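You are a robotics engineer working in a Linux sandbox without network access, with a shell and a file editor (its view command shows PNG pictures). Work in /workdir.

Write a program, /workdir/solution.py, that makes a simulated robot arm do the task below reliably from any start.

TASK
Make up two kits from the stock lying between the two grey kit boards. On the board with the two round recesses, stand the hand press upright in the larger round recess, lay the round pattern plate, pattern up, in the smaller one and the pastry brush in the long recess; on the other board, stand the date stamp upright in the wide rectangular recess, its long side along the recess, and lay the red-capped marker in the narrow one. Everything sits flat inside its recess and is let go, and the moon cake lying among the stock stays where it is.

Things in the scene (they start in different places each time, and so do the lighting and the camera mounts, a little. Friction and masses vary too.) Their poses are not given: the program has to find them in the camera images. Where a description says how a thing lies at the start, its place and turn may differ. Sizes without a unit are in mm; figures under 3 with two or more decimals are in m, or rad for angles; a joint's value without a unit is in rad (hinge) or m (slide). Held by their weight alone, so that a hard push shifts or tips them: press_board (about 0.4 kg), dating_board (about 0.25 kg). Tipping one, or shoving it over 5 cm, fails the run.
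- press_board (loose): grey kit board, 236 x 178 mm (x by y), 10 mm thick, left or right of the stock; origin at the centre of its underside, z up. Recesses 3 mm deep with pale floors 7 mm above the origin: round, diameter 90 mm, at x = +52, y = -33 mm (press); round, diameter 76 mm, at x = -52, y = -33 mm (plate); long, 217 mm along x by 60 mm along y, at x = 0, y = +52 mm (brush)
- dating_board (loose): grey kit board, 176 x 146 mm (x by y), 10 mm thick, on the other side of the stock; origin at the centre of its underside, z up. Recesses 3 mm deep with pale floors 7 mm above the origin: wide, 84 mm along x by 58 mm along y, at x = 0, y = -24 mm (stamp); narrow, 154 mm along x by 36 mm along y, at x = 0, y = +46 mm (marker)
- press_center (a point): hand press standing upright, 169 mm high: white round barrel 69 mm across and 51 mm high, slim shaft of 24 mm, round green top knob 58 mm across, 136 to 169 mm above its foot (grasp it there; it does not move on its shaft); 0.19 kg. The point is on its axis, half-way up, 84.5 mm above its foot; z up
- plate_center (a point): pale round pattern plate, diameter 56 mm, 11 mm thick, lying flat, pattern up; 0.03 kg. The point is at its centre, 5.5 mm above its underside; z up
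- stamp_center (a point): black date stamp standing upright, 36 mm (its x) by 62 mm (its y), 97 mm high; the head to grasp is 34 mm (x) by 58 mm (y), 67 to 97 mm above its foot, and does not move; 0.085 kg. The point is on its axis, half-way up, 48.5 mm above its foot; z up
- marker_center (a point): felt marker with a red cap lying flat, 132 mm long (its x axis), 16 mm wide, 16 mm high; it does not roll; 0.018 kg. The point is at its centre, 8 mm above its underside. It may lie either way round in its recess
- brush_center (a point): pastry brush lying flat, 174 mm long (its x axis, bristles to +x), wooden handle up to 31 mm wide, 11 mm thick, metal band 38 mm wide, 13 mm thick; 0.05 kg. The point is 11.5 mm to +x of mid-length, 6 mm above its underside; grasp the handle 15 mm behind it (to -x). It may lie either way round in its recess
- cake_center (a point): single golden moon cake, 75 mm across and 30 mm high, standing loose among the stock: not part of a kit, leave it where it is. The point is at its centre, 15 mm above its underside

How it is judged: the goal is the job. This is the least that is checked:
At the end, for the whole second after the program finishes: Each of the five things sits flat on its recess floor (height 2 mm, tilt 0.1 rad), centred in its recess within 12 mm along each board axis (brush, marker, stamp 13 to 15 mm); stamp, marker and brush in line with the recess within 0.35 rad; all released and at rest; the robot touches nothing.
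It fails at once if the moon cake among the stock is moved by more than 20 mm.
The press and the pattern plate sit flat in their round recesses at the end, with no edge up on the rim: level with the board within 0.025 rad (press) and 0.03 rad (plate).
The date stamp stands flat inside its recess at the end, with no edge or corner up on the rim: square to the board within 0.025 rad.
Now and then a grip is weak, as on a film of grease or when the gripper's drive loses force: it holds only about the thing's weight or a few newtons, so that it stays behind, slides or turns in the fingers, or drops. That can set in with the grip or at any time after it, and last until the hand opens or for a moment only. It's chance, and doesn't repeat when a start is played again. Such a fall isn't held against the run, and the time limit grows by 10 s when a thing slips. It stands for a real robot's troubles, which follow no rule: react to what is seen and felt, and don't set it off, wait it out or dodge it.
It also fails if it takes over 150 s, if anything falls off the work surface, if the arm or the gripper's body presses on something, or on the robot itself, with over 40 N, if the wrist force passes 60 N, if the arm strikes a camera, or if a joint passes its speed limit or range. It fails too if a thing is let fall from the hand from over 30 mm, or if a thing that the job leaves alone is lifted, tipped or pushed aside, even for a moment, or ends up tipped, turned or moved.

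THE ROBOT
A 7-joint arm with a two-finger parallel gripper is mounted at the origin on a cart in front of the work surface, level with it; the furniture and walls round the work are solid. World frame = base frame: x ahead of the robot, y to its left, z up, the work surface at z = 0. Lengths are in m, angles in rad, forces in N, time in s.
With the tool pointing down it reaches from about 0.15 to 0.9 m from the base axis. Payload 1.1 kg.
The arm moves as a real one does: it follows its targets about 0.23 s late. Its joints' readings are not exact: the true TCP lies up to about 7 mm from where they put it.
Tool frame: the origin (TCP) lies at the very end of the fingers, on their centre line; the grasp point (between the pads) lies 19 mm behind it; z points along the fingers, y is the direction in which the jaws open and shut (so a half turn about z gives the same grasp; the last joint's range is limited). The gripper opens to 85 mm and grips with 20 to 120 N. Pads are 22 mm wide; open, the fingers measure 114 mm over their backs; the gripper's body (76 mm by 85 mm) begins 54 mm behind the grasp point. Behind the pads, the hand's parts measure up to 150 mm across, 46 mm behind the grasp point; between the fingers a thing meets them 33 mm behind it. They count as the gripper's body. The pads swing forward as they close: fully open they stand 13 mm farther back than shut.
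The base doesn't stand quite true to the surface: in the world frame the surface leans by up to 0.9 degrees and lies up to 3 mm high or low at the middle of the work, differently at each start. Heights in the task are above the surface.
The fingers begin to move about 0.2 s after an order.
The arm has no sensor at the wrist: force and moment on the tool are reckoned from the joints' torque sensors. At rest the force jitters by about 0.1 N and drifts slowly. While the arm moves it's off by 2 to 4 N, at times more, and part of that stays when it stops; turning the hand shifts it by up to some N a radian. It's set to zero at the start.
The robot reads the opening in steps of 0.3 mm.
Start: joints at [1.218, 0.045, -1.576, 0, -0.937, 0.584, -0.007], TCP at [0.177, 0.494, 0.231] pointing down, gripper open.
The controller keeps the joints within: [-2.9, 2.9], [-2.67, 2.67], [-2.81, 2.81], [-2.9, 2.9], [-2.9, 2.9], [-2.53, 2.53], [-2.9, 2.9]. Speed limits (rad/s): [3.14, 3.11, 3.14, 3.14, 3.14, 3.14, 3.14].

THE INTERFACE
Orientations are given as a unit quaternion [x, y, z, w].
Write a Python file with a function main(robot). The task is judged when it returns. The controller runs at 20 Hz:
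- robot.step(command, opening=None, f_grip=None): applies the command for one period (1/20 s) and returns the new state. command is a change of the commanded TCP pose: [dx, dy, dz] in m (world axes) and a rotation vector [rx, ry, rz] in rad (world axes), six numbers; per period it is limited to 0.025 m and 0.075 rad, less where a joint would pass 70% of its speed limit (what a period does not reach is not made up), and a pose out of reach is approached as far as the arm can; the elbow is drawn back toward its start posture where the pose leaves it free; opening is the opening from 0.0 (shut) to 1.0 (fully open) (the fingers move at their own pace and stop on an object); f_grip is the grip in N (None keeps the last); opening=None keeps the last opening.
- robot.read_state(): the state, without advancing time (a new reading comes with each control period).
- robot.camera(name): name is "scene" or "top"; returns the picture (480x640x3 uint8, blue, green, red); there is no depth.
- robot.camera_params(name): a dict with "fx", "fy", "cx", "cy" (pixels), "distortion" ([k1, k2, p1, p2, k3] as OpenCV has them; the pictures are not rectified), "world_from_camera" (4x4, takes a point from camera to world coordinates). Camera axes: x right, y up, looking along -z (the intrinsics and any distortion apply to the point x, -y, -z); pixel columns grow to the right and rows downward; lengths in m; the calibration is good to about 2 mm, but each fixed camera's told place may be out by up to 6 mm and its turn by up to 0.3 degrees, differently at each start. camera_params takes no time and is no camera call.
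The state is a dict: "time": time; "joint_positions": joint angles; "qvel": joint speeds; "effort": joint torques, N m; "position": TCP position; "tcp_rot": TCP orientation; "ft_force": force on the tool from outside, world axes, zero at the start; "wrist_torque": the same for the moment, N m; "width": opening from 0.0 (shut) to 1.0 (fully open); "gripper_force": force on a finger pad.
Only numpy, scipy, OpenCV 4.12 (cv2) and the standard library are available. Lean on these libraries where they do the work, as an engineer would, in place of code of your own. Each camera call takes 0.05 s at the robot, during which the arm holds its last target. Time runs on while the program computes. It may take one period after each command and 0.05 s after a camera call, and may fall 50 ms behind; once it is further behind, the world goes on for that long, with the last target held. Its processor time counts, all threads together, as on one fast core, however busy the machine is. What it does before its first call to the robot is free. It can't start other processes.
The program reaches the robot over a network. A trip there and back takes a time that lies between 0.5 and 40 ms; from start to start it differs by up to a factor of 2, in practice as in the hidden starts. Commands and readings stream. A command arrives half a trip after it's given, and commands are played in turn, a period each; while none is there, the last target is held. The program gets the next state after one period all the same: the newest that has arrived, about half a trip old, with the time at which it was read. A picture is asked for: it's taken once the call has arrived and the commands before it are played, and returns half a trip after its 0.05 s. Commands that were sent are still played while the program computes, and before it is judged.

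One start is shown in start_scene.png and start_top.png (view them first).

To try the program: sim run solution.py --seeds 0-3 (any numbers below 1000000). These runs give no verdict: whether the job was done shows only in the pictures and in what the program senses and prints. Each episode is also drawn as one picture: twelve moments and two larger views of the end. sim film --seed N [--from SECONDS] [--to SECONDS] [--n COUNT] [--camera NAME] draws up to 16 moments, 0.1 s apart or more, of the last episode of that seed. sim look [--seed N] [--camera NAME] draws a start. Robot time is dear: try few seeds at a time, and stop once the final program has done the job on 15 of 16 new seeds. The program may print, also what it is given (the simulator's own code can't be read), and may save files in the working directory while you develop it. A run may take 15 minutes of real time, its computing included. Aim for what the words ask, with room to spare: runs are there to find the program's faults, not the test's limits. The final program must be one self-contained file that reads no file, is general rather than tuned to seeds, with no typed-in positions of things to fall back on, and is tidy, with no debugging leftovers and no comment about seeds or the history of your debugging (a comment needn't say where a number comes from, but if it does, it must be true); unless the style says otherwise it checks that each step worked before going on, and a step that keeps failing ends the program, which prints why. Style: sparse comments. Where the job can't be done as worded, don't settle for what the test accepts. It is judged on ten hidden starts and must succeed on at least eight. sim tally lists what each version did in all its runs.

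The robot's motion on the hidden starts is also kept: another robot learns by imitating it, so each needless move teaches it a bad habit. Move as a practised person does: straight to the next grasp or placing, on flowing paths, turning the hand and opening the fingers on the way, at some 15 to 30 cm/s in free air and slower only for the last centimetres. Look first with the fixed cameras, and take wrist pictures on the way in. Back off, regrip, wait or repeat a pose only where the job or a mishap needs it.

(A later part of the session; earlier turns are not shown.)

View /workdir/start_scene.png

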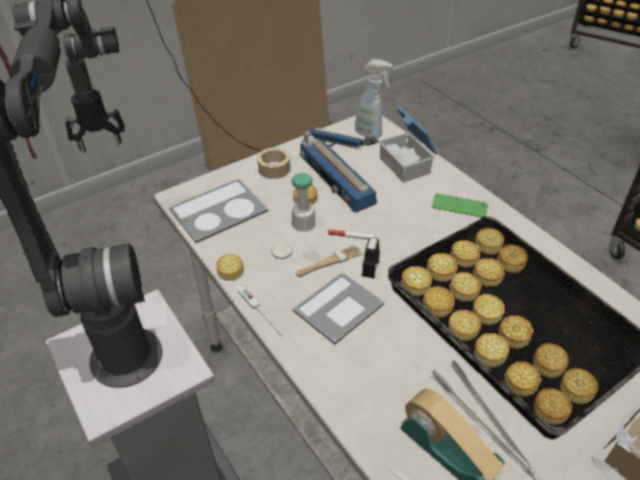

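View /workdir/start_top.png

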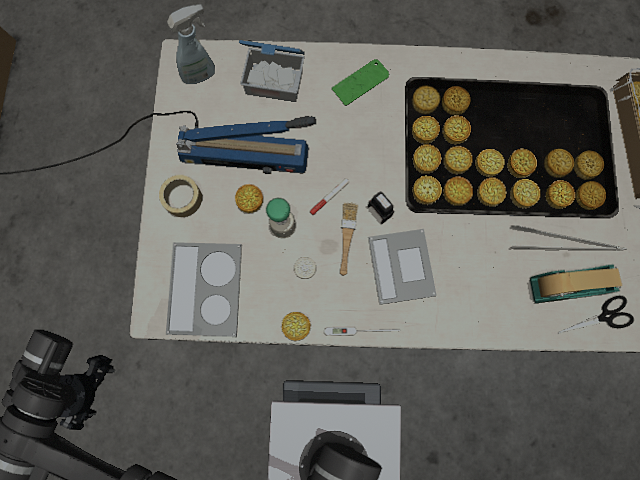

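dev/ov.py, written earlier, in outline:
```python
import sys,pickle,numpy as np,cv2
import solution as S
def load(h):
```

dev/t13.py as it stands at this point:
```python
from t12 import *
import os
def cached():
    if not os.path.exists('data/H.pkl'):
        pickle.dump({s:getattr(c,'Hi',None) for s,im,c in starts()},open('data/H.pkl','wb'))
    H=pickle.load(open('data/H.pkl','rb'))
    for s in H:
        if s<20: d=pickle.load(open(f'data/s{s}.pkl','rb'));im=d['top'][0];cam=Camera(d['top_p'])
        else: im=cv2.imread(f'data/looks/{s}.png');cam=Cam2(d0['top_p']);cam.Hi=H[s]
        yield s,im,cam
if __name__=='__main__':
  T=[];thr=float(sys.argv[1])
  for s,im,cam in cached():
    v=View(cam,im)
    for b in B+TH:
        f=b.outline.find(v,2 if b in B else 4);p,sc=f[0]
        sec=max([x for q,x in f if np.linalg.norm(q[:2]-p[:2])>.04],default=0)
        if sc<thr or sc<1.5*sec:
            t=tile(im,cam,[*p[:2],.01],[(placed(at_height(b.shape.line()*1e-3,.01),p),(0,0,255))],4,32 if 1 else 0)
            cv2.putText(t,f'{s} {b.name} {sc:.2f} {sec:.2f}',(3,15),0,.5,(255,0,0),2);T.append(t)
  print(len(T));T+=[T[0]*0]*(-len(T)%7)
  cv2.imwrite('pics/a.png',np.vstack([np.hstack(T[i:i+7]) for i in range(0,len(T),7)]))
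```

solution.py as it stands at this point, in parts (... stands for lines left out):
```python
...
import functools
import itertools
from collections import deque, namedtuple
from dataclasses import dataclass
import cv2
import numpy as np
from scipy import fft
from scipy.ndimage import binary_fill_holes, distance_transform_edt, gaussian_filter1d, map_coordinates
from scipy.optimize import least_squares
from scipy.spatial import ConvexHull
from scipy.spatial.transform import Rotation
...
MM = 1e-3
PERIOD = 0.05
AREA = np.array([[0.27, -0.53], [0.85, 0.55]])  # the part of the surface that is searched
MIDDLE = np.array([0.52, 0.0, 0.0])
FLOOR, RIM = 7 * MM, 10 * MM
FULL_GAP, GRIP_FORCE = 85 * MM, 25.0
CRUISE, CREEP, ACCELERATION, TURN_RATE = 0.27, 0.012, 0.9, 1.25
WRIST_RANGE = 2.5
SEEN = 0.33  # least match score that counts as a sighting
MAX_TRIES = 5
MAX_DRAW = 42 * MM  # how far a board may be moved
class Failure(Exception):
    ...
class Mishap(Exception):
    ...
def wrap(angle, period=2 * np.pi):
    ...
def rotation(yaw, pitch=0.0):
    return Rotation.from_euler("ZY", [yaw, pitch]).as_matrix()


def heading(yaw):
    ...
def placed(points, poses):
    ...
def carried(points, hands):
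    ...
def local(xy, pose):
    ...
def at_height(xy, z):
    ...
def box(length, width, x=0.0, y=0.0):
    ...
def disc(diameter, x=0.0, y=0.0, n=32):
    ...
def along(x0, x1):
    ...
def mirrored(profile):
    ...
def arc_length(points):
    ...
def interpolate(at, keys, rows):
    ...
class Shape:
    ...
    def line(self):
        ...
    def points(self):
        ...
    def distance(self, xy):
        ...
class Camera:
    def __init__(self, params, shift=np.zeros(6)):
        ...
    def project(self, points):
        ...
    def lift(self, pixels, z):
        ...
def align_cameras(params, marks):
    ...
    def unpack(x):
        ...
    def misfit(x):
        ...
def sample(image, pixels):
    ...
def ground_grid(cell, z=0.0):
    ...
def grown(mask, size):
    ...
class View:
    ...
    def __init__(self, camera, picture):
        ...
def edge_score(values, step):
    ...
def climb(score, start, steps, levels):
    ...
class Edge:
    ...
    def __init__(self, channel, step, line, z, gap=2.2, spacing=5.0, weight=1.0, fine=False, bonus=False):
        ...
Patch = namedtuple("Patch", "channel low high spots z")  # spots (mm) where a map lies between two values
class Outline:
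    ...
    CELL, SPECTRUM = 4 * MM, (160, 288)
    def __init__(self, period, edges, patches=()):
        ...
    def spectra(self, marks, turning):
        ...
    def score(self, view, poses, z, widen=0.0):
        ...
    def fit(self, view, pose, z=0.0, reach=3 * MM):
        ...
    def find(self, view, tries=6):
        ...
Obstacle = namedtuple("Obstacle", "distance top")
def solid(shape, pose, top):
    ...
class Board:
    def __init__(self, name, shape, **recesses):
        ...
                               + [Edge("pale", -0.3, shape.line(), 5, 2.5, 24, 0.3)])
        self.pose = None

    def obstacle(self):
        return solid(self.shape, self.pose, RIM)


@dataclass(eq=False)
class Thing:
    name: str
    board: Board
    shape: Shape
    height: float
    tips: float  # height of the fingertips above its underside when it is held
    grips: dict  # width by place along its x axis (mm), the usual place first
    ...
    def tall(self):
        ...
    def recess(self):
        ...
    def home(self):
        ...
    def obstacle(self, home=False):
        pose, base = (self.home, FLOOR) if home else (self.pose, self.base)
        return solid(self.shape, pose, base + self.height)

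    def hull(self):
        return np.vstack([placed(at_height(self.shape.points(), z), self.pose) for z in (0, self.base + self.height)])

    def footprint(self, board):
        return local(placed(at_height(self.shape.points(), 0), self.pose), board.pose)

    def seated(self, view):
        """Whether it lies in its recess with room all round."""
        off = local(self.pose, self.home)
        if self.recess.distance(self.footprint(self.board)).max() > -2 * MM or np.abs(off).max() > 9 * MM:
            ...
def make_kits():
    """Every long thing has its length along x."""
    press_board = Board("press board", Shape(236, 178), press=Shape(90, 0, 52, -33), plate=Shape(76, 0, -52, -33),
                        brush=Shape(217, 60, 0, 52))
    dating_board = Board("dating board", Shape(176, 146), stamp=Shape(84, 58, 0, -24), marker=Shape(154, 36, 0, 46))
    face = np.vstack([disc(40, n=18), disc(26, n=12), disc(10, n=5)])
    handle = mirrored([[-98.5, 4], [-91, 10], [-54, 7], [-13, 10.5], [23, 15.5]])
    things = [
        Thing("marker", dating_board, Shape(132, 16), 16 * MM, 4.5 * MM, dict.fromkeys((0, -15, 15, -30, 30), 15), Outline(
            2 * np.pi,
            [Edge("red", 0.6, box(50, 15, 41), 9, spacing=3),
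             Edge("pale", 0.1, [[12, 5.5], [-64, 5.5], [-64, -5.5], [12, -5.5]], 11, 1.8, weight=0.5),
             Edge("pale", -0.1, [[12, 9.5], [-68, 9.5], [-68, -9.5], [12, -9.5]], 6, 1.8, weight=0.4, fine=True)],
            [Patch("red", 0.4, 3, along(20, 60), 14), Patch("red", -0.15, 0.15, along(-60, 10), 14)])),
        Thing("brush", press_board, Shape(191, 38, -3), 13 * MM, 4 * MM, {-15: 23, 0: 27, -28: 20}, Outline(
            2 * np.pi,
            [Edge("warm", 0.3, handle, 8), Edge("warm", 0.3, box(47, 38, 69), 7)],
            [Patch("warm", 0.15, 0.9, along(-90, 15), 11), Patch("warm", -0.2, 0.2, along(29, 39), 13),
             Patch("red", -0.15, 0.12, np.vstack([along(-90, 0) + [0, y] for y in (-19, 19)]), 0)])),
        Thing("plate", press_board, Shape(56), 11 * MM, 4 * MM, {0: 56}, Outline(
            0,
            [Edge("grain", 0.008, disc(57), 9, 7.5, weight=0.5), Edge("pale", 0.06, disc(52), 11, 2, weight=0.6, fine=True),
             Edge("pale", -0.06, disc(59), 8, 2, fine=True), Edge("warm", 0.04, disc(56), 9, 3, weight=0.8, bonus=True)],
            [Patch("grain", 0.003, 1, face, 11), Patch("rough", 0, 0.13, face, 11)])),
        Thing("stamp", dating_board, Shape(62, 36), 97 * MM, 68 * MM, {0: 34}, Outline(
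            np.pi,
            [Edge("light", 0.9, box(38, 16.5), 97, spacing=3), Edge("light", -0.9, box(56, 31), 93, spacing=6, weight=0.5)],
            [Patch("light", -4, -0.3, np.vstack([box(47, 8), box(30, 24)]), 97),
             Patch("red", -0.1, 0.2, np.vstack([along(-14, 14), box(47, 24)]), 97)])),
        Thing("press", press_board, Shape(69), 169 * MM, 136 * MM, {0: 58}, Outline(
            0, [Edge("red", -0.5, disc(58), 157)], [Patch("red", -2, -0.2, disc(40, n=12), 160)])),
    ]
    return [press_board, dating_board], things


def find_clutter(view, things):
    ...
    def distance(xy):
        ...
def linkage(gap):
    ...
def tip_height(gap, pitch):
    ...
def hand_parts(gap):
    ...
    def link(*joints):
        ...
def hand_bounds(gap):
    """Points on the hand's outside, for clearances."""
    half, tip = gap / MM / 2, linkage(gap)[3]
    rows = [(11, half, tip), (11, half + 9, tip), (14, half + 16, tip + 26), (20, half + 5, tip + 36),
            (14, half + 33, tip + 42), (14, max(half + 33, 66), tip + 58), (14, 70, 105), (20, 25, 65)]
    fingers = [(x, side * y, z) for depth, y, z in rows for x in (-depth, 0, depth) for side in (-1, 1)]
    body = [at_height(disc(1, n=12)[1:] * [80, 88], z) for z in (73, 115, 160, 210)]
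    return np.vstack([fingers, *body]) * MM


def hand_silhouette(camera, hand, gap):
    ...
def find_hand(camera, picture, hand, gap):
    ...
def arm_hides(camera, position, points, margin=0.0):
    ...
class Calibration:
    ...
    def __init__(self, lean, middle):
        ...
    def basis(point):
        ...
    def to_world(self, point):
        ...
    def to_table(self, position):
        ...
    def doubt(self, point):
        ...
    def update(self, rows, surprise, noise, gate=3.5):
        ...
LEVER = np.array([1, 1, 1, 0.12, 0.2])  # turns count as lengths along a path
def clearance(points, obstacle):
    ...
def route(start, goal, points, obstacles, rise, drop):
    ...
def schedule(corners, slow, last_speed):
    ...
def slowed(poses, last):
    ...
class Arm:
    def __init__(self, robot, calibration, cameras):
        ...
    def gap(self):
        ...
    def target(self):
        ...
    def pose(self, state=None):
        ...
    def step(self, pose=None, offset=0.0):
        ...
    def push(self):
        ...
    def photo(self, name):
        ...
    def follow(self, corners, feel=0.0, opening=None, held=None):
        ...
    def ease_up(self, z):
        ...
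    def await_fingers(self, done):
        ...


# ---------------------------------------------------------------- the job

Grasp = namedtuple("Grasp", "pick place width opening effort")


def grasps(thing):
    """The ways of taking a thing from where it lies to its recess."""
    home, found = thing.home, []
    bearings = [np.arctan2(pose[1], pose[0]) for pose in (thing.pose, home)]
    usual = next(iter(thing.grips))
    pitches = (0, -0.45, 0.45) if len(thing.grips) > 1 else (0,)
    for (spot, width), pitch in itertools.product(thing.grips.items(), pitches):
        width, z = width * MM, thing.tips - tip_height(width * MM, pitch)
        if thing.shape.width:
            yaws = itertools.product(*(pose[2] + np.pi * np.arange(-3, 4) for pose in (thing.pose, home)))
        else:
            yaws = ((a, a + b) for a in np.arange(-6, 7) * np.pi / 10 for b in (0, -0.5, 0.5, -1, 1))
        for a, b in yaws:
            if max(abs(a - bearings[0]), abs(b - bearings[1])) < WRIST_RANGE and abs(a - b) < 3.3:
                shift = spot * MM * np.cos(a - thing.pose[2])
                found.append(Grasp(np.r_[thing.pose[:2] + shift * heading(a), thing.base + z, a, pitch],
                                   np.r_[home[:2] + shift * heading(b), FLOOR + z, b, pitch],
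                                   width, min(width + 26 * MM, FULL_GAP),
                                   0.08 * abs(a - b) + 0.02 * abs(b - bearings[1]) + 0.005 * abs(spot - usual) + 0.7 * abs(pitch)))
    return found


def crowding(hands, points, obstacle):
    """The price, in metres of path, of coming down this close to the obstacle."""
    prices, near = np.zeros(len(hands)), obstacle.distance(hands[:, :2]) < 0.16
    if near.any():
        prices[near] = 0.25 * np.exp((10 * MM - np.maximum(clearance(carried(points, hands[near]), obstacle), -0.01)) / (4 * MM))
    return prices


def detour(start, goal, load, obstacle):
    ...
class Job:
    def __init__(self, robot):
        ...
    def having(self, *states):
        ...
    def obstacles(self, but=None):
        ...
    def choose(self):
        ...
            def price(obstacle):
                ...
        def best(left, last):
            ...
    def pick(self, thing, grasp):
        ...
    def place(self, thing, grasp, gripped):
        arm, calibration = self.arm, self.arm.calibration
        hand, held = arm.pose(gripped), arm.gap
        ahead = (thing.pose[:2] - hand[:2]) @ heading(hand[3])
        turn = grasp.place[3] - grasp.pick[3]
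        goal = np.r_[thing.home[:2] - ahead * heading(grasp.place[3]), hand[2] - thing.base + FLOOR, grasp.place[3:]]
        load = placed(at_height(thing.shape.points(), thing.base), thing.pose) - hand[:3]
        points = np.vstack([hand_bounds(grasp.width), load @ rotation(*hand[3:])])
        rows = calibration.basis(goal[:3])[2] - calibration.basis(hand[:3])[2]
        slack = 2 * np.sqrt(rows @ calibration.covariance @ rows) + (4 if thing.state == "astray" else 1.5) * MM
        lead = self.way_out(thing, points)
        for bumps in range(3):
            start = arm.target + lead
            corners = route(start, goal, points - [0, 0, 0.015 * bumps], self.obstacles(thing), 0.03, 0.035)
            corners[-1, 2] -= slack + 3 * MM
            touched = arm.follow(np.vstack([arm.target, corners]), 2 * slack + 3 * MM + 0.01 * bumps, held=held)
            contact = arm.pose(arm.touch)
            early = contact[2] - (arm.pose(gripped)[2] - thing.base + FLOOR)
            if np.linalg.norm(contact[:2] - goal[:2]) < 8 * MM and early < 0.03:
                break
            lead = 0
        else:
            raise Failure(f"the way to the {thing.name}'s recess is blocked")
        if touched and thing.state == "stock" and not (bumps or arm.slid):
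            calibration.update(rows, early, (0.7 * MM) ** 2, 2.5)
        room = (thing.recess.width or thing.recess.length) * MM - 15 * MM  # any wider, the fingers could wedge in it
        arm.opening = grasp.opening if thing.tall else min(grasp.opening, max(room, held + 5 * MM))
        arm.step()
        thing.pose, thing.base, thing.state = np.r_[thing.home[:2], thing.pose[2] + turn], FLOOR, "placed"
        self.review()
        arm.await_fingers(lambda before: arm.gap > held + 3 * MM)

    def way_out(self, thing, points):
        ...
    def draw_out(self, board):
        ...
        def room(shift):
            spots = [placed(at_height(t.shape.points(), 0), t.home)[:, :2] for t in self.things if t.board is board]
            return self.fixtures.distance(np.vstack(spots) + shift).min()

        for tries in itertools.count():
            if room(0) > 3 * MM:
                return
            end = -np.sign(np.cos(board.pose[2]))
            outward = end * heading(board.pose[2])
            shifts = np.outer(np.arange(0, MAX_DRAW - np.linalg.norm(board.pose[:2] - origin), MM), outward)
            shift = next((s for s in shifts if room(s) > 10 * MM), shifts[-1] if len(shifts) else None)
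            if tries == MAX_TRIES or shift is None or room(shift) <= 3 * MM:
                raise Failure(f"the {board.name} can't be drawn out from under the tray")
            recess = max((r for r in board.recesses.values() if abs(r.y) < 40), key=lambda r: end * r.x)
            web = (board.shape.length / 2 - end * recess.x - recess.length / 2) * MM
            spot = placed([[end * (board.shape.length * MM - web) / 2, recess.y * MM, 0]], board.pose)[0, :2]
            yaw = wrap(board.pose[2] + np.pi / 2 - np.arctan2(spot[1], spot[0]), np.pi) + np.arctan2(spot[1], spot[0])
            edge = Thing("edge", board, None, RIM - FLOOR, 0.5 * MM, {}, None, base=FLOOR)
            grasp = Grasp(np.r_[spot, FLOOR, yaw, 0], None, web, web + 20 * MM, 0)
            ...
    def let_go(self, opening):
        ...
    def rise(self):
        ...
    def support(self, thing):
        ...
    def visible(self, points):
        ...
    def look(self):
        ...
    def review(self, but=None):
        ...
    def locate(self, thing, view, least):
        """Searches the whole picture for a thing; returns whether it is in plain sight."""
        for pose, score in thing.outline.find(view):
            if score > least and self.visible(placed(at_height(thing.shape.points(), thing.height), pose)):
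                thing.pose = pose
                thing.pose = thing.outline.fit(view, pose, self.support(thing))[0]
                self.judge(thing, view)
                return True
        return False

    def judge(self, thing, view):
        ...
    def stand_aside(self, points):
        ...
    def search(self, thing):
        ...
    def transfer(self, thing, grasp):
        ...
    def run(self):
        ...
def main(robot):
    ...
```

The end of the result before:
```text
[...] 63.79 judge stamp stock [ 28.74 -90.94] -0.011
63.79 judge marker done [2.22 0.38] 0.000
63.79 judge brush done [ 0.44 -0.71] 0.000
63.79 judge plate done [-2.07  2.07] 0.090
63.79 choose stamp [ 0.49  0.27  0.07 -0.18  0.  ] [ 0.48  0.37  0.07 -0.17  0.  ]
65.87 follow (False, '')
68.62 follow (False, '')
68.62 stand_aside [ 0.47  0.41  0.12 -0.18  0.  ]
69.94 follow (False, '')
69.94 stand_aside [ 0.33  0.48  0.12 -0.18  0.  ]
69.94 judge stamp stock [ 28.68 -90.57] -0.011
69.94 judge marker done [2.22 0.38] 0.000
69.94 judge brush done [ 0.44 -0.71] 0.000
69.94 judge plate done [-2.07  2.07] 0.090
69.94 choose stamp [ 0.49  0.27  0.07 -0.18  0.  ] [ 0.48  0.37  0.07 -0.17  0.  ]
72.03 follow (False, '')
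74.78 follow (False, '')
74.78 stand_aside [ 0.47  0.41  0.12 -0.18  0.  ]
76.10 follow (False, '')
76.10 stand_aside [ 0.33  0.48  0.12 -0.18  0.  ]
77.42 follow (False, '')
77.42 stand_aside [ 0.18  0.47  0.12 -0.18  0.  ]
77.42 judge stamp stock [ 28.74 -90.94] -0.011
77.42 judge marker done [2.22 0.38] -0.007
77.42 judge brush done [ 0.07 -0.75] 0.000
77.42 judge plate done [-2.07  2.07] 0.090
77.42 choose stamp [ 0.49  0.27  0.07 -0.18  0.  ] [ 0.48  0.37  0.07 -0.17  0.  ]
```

```bash
cd /workdir && cat > dev/t17.py <<'E'
from ov import *
from solution import *
T=[]
for h,c in (('4eafb0',[.44,-.19,.02]),('f9267a',[.49,.26,.02])):
    LOG,PICS,cams,X,cal=load(h)
    for n,a,b,im in PICS[-2:]:
        g=np.stack(np.meshgrid(np.arange(-.08,.08,.00032),np.arange(-.08,.08,.00032),indexing='ij'),-1)
        P=np.dstack([g+c[:2],np.full(g.shape[:2],.036)]);uv=np.float32(cams[n].project(P))
        t=cv2.remap(np.uint8(255*(im/255)**.6),uv,None,cv2.INTER_CUBIC)
        for k in range(0,500,62): cv2.line(t,(k,0),(k,8),(255,0,0));cv2.line(t,(0,k),(8,k),(255,0,0))
        T.append(t)
cv2.imwrite('pics/a.png',np.hstack(T))
E
python3 dev/t17.py
```

View /workdir/pics/a.png

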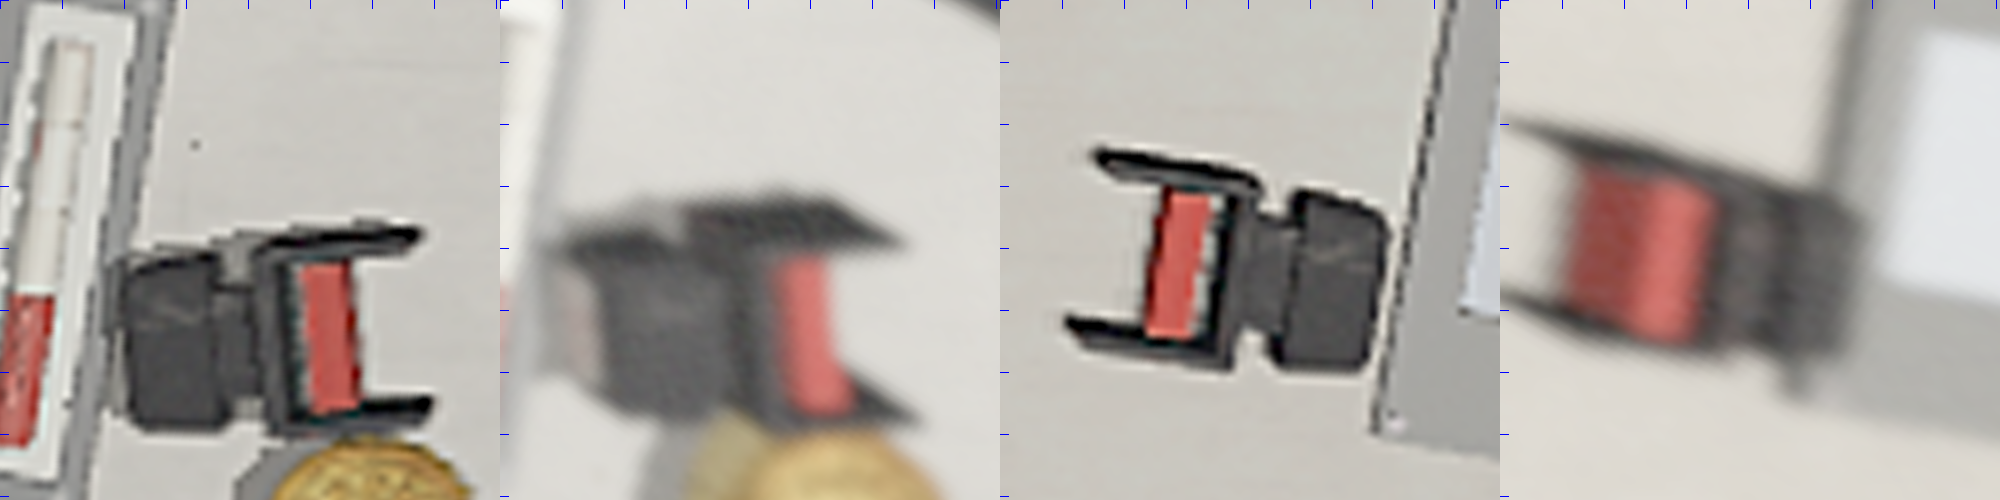

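```bash
cd /workdir && export OMP_NUM_THREADS=1 OPENBLAS_NUM_THREADS=1; cp solution.py dev/v9.py; python3 - <<'E'
s=open('solution.py').read()
def rep(a,b):
    global s
    assert s.count(a)==1,(s.count(a),a)
    s=s.replace(a,b)
def between(a,b): return s[s.index(a):s.index(b,s.index(a))]
rep(between("@dataclass(eq=False)\nclass Thing","    @property\n    def tall"),'''# One way a thing can lie. `tips` is the height of the fingertips above its underside when it is held;
# `grips` gives its width by place along its x axis (mm), the usual place first.
Form = namedtuple("Form", "shape height tips grips outline")


class Thing:
    def __init__(self, name, board, *forms):
        self.name, self.board, self.forms = name, board, forms
        self.pose, self.base, self.tries = None, 0.0, 0
        self.state = "stock"  # "stock" on the table, "placed" but not yet checked, "done", or "astray" on a board
        self.assume(forms[0])

    def assume(self, form):
        self.shape, self.height, self.tips, self.grips, self.outline = form
        self.fallen = form is not self.forms[0]

''')
rep(between("    things = [\n","    return [press_board"),'''    marker = Form(Shape(132, 16), 16 * MM, 4.5 * MM, dict.fromkeys((0, -15, 15, -30, 30), 15), Outline(
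        2 * np.pi,
        [Edge("red", 0.6, box(50, 15, 41), 9, spacing=3),
         Edge("pale", 0.1, [[12, 5.5], [-64, 5.5], [-64, -5.5], [12, -5.5]], 11, 1.8, weight=0.5),
         Edge("pale", -0.1, [[12, 9.5], [-68, 9.5], [-68, -9.5], [12, -9.5]], 6, 1.8, weight=0.4, fine=True)],
        [Patch("red", 0.4, 3, along(20, 60), 14), Patch("red", -0.15, 0.15, along(-60, 10), 14)]))
    brush = Form(Shape(191, 38, -3), 13 * MM, 4 * MM, {-15: 23, 0: 27, -28: 20}, Outline(
        2 * np.pi,
        [Edge("warm", 0.3, handle, 8), Edge("warm", 0.3, box(47, 38, 69), 7)],
        [Patch("warm", 0.15, 0.9, along(-90, 15), 11), Patch("warm", -0.2, 0.2, along(29, 39), 13),
         Patch("red", -0.15, 0.12, np.vstack([along(-90, 0) + [0, y] for y in (-19, 19)]), 0)]))
    plate = Form(Shape(56), 11 * MM, 4 * MM, {0: 56}, Outline(
        0,
        [Edge("grain", 0.008, disc(57), 9, 7.5, weight=0.5), Edge("pale", 0.06, disc(52), 11, 2, weight=0.6, fine=True),
         Edge("pale", -0.06, disc(59), 8, 2, fine=True), Edge("warm", 0.04, disc(56), 9, 3, weight=0.8, bonus=True)],
        [Patch("grain", 0.003, 1, face, 11), Patch("rough", 0, 0.13, face, 11)]))
    stamp = Form(Shape(62, 36), 97 * MM, 68 * MM, {0: 34}, Outline(
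        np.pi,
        [Edge("light", 0.9, box(38, 16.5), 97, spacing=3), Edge("light", -0.9, box(56, 31), 93, spacing=6, weight=0.5)],
        [Patch("light", -4, -0.3, np.vstack([box(47, 8), box(30, 24)]), 97),
         Patch("red", -0.1, 0.2, np.vstack([along(-14, 14), box(47, 24)]), 97)]))
    fallen_stamp = Form(Shape(97, 62), 36 * MM, 3 * MM, {24: 58}, Outline(
        2 * np.pi,
        [Edge("red", 0.6, box(15, 47, -19), 30, spacing=3),
         Edge("light", -0.9, [[20, -29], [48, -26], [48, 26], [20, 29]], 22, spacing=3),
         Edge("light", -0.9, [[-44, -31], [4, -31]], 22), Edge("light", -0.9, [[4, 31], [-44, 31]], 22)],
        [Patch("red", 0.3, 3, box(4, 36, -19), 32), Patch("light", -4, -0.4, box(36, 30, 20), 34)]))
    press = Form(Shape(69), 169 * MM, 136 * MM, {0: 58}, Outline(
        0, [Edge("red", -0.5, disc(58), 157)], [Patch("red", -2, -0.2, disc(40, n=12), 160)]))
    things = [Thing("marker", dating_board, marker), Thing("brush", press_board, brush), Thing("plate", press_board, plate),
              Thing("stamp", dating_board, stamp, fallen_stamp), Thing("press", press_board, press)]
''')
rep('"""Every long thing has its length along x."""','"""Every long thing has its length along x; a fallen one has its head to +x."""')
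rep(between("def grasps(thing):","def crowding"),'''def grasps(thing):
    """The ways of taking a thing from where it lies to its recess. A fallen one is turned upright about the jaws' axis."""
    home, found = thing.home + [0, 0, thing.fallen * np.pi / 2], []
    bearings = [np.arctan2(pose[1], pose[0]) for pose in (thing.pose, home)]
    usual = next(iter(thing.grips))
    leans = (np.pi / 4,) if thing.fallen else (0, -0.45, 0.45) if len(thing.grips) > 1 else (0,)
    for (spot, width), lean in itertools.product(thing.grips.items(), leans):
        width, z = width * MM, thing.tips - tip_height(width * MM, lean)
        if thing.shape.width:
            yaws = itertools.product(*(pose[2] + np.pi * np.arange(-3, 4) for pose in (thing.pose, home)))
        else:
            yaws = ((a, a + b) for a in np.arange(-6, 7) * np.pi / 10 for b in (0, -0.5, 0.5, -1, 1))
        for a, b in yaws:
            if max(abs(a - bearings[0]), abs(b - bearings[1])) < WRIST_RANGE - 1.1 * abs(lean) and abs(a - b) < 3.3:
                facing = np.cos(a - thing.pose[2])
                pick = np.r_[thing.pose[:2] + spot * MM * facing * heading(a), thing.base + z, a, lean * facing]
                place = thing.hand_at_home(pick, b, -pick[4] if thing.fallen else pick[4])
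                effort = 0.08 * abs(a - b) + 0.02 * abs(b - bearings[1]) + 0.005 * abs(spot - usual) + 0.7 * abs(lean)
                found.append(Grasp(pick, place, width, min(width + 26 * MM, FULL_GAP), effort))
    return found


''')
rep('''    def footprint(self, board):
''','''    def hand_at_home(self, hand, yaw, pitch):
        """The pose, at this yaw and pitch, in which a hand that took it at `hand` sets it down in its recess."""
        foot = [-self.shape.length * MM / 2, 0, self.height / 2] if self.fallen else [0, 0, 0]
        in_hand = (placed([foot], self.pose)[0] + [0, 0, self.base] - hand[:3]) @ rotation(*hand[3:]) * [1, 0, 1]
        return np.r_[np.r_[self.home[:2], FLOOR] - rotation(yaw, pitch) @ in_hand, yaw, pitch]

    def footprint(self, board):
''')
rep('''    return Rotation.from_euler("ZY", [yaw, pitch]).as_matrix()
''','''    (cy, sy), (cp, sp) = heading(yaw), heading(pitch)
    return np.array([[cy * cp, -sy, cy * sp], [sy * cp, cy, sy * sp], [-sp, 0, cp]])
''')
rep(between("        ahead = (thing.pose[:2] - hand[:2])","        points = np.vstack([hand_bounds(grasp.width), load"),'''        goal = thing.hand_at_home(hand, *grasp.place[3:])
        load = np.vstack([placed(at_height(thing.shape.points(), thing.base + z), thing.pose) for z in (0, thing.height)]) - hand[:3]
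''')
rep("(4 if thing.state == \"astray\" else 1.5) * MM\n","(1.5 if exact else 4) * MM\n")
rep("        rows = calibration.basis(goal[:3])[2] - cal","        exact = thing.state == \"stock\" and not thing.fallen\n        rows = calibration.basis(goal[:3])[2] - cal")
rep("(arm.pose(gripped)[2] - thing.base + FLOOR)","(arm.pose(gripped)[2] - hand[2] + goal[2])")
rep('if touched and thing.state == "stock" and not (bumps or arm.slid):','if touched and exact and not (bumps or arm.slid):')
rep("        room = (thing.recess.width","        yaw = thing.pose[2] + grasp.place[3] - grasp.pick[3] + thing.fallen * np.pi / 2\n        thing.assume(thing.forms[0])\n        room = (thing.recess.width")
rep("np.r_[thing.home[:2], thing.pose[2] + turn]","np.r_[thing.home[:2], yaw]")
rep('''Thing("edge", board, None, RIM - FLOOR, 0.5 * MM, {}, None, base=FLOOR)
''','''Thing("edge", board, Form(None, RIM - FLOOR, 0.5 * MM, None, None))
            edge.base = FLOOR
''')
rep('''        for pose, score in thing.outline.find(view):
            if score > least and self.visible(placed(at_height(thing.shape.points(), thing.height), pose)):
                thing.pose = pose
''','''        sightings = [(*fit, form) for form in thing.forms for fit in form.outline.find(view)]
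        for pose, score, form in sorted(sightings, key=lambda sighting: -sighting[1]):
            if score > least and self.visible(placed(at_height(form.shape.points(), form.height), pose)):
                thing.assume(form)
                thing.pose = pose
''')
rep("for z in (73, 115, 160, 210)]\n    return np.vstack([fingers, *body]) * MM","for z in (73, 115, 160, 210)]\n    wrist = at_height(disc(140, n=12)[1:], 280)\n    return np.vstack([fingers, *body, wrist]) * MM")
open('solution.py','w').write(s)
E
cat > dev/t18.py <<'E'
from t13 import *
st=TH[3];T=[]
for h in ('4eafb0','f9267a'):
    LOG,PICS,cams,X,cal=load(h);cam=cams['top']
    for n,a,b,im in [p for p in PICS if p[0]=='top'][-4:]:
        v=View(cam,im);r=[f.outline.find(v)[0] for f in st.forms];print(h,[(p*[1e3,1e3,1],round(s,2)) for p,s in r])
    p=r[1][0];T.append(tile(im,cam,[*p[:2],.03],[(placed(at_height(box(97,62)*1e-3,z),p),(0,255,0)) for z in (0,.036)]+[(placed(at_height(box(15,47,-19)*1e-3,.03),p),(255,0,0))],10,25))
    st.assume(st.forms[1]);st.pose=p;st.board.pose=X['boards']['dating board']
    for g in grasps(st): print(g.pick*[1e3,1e3,1e3,1,1],g.place*[1e3,1e3,1e3,1,1],st.home*1e3)
cv2.imwrite('pics/a.png',np.hstack(T))
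print(sorted(round(st.forms[1].outline.find(View(cam,im))[0][1],2) for s,im,cam in cached())[-5:])
E
python3 dev/t18.py
```

View /workdir/pics/a.png

```text
4eafb0 [(array([ 455.5 , -138.75,    0.1 ]), np.float64(0.31)), (array([ 469.63, -184.5 ,    4.8 ]), np.float64(0.65))]
4eafb0 [(array([ 488.25, -398.75,    1.61]), np.float64(0.33)), (array([ 469.63, -184.5 ,    4.8 ]), np.float64(0.65))]
4eafb0 [(array([ 455.5 , -138.75,    0.1 ]), np.float64(0.31)), (array([ 469.63, -184.5 ,    4.8 ]), np.float64(0.65))]
4eafb0 [(array([ 455.5 , -138.75,    0.1 ]), np.float64(0.31)), (array([ 469.63, -184.5 ,    4.8 ]), np.float64(0.65))]
[ 471.73 -208.41    7.22   -1.48    0.79] [ 426.12 -340.26   79.5    -1.74   -0.79] [ 427.98 -329.64 6109.56]
f9267a [(array([334.  , 471.5 ,   1.43]), np.float64(0.49)), (array([498.38, 255.88,   1.41]), np.float64(0.7))]
f9267a [(array([490.75, 274.  ,   2.96]), np.float64(0.33)), (array([498.38, 255.88,   1.41]), np.float64(0.7))]
f9267a [(array([490.75, 274.38,   2.96]), np.float64(0.33)), (array([498.38, 255.88,   1.41]), np.float64(0.7))]
f9267a [(array([490.75, 274.38,   2.96]), np.float64(0.33)), (array([498.38, 255.88,   1.41]), np.float64(0.7))]
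[502.32 279.55   7.22   1.41   0.79] [479.42 379.09  79.5    1.4   -0.79] [ 477.61  368.46 6115.24]
[np.float64(0.17), np.float64(0.18), np.float64(0.19), np.float64(0.2), np.float64(0.34)]
```

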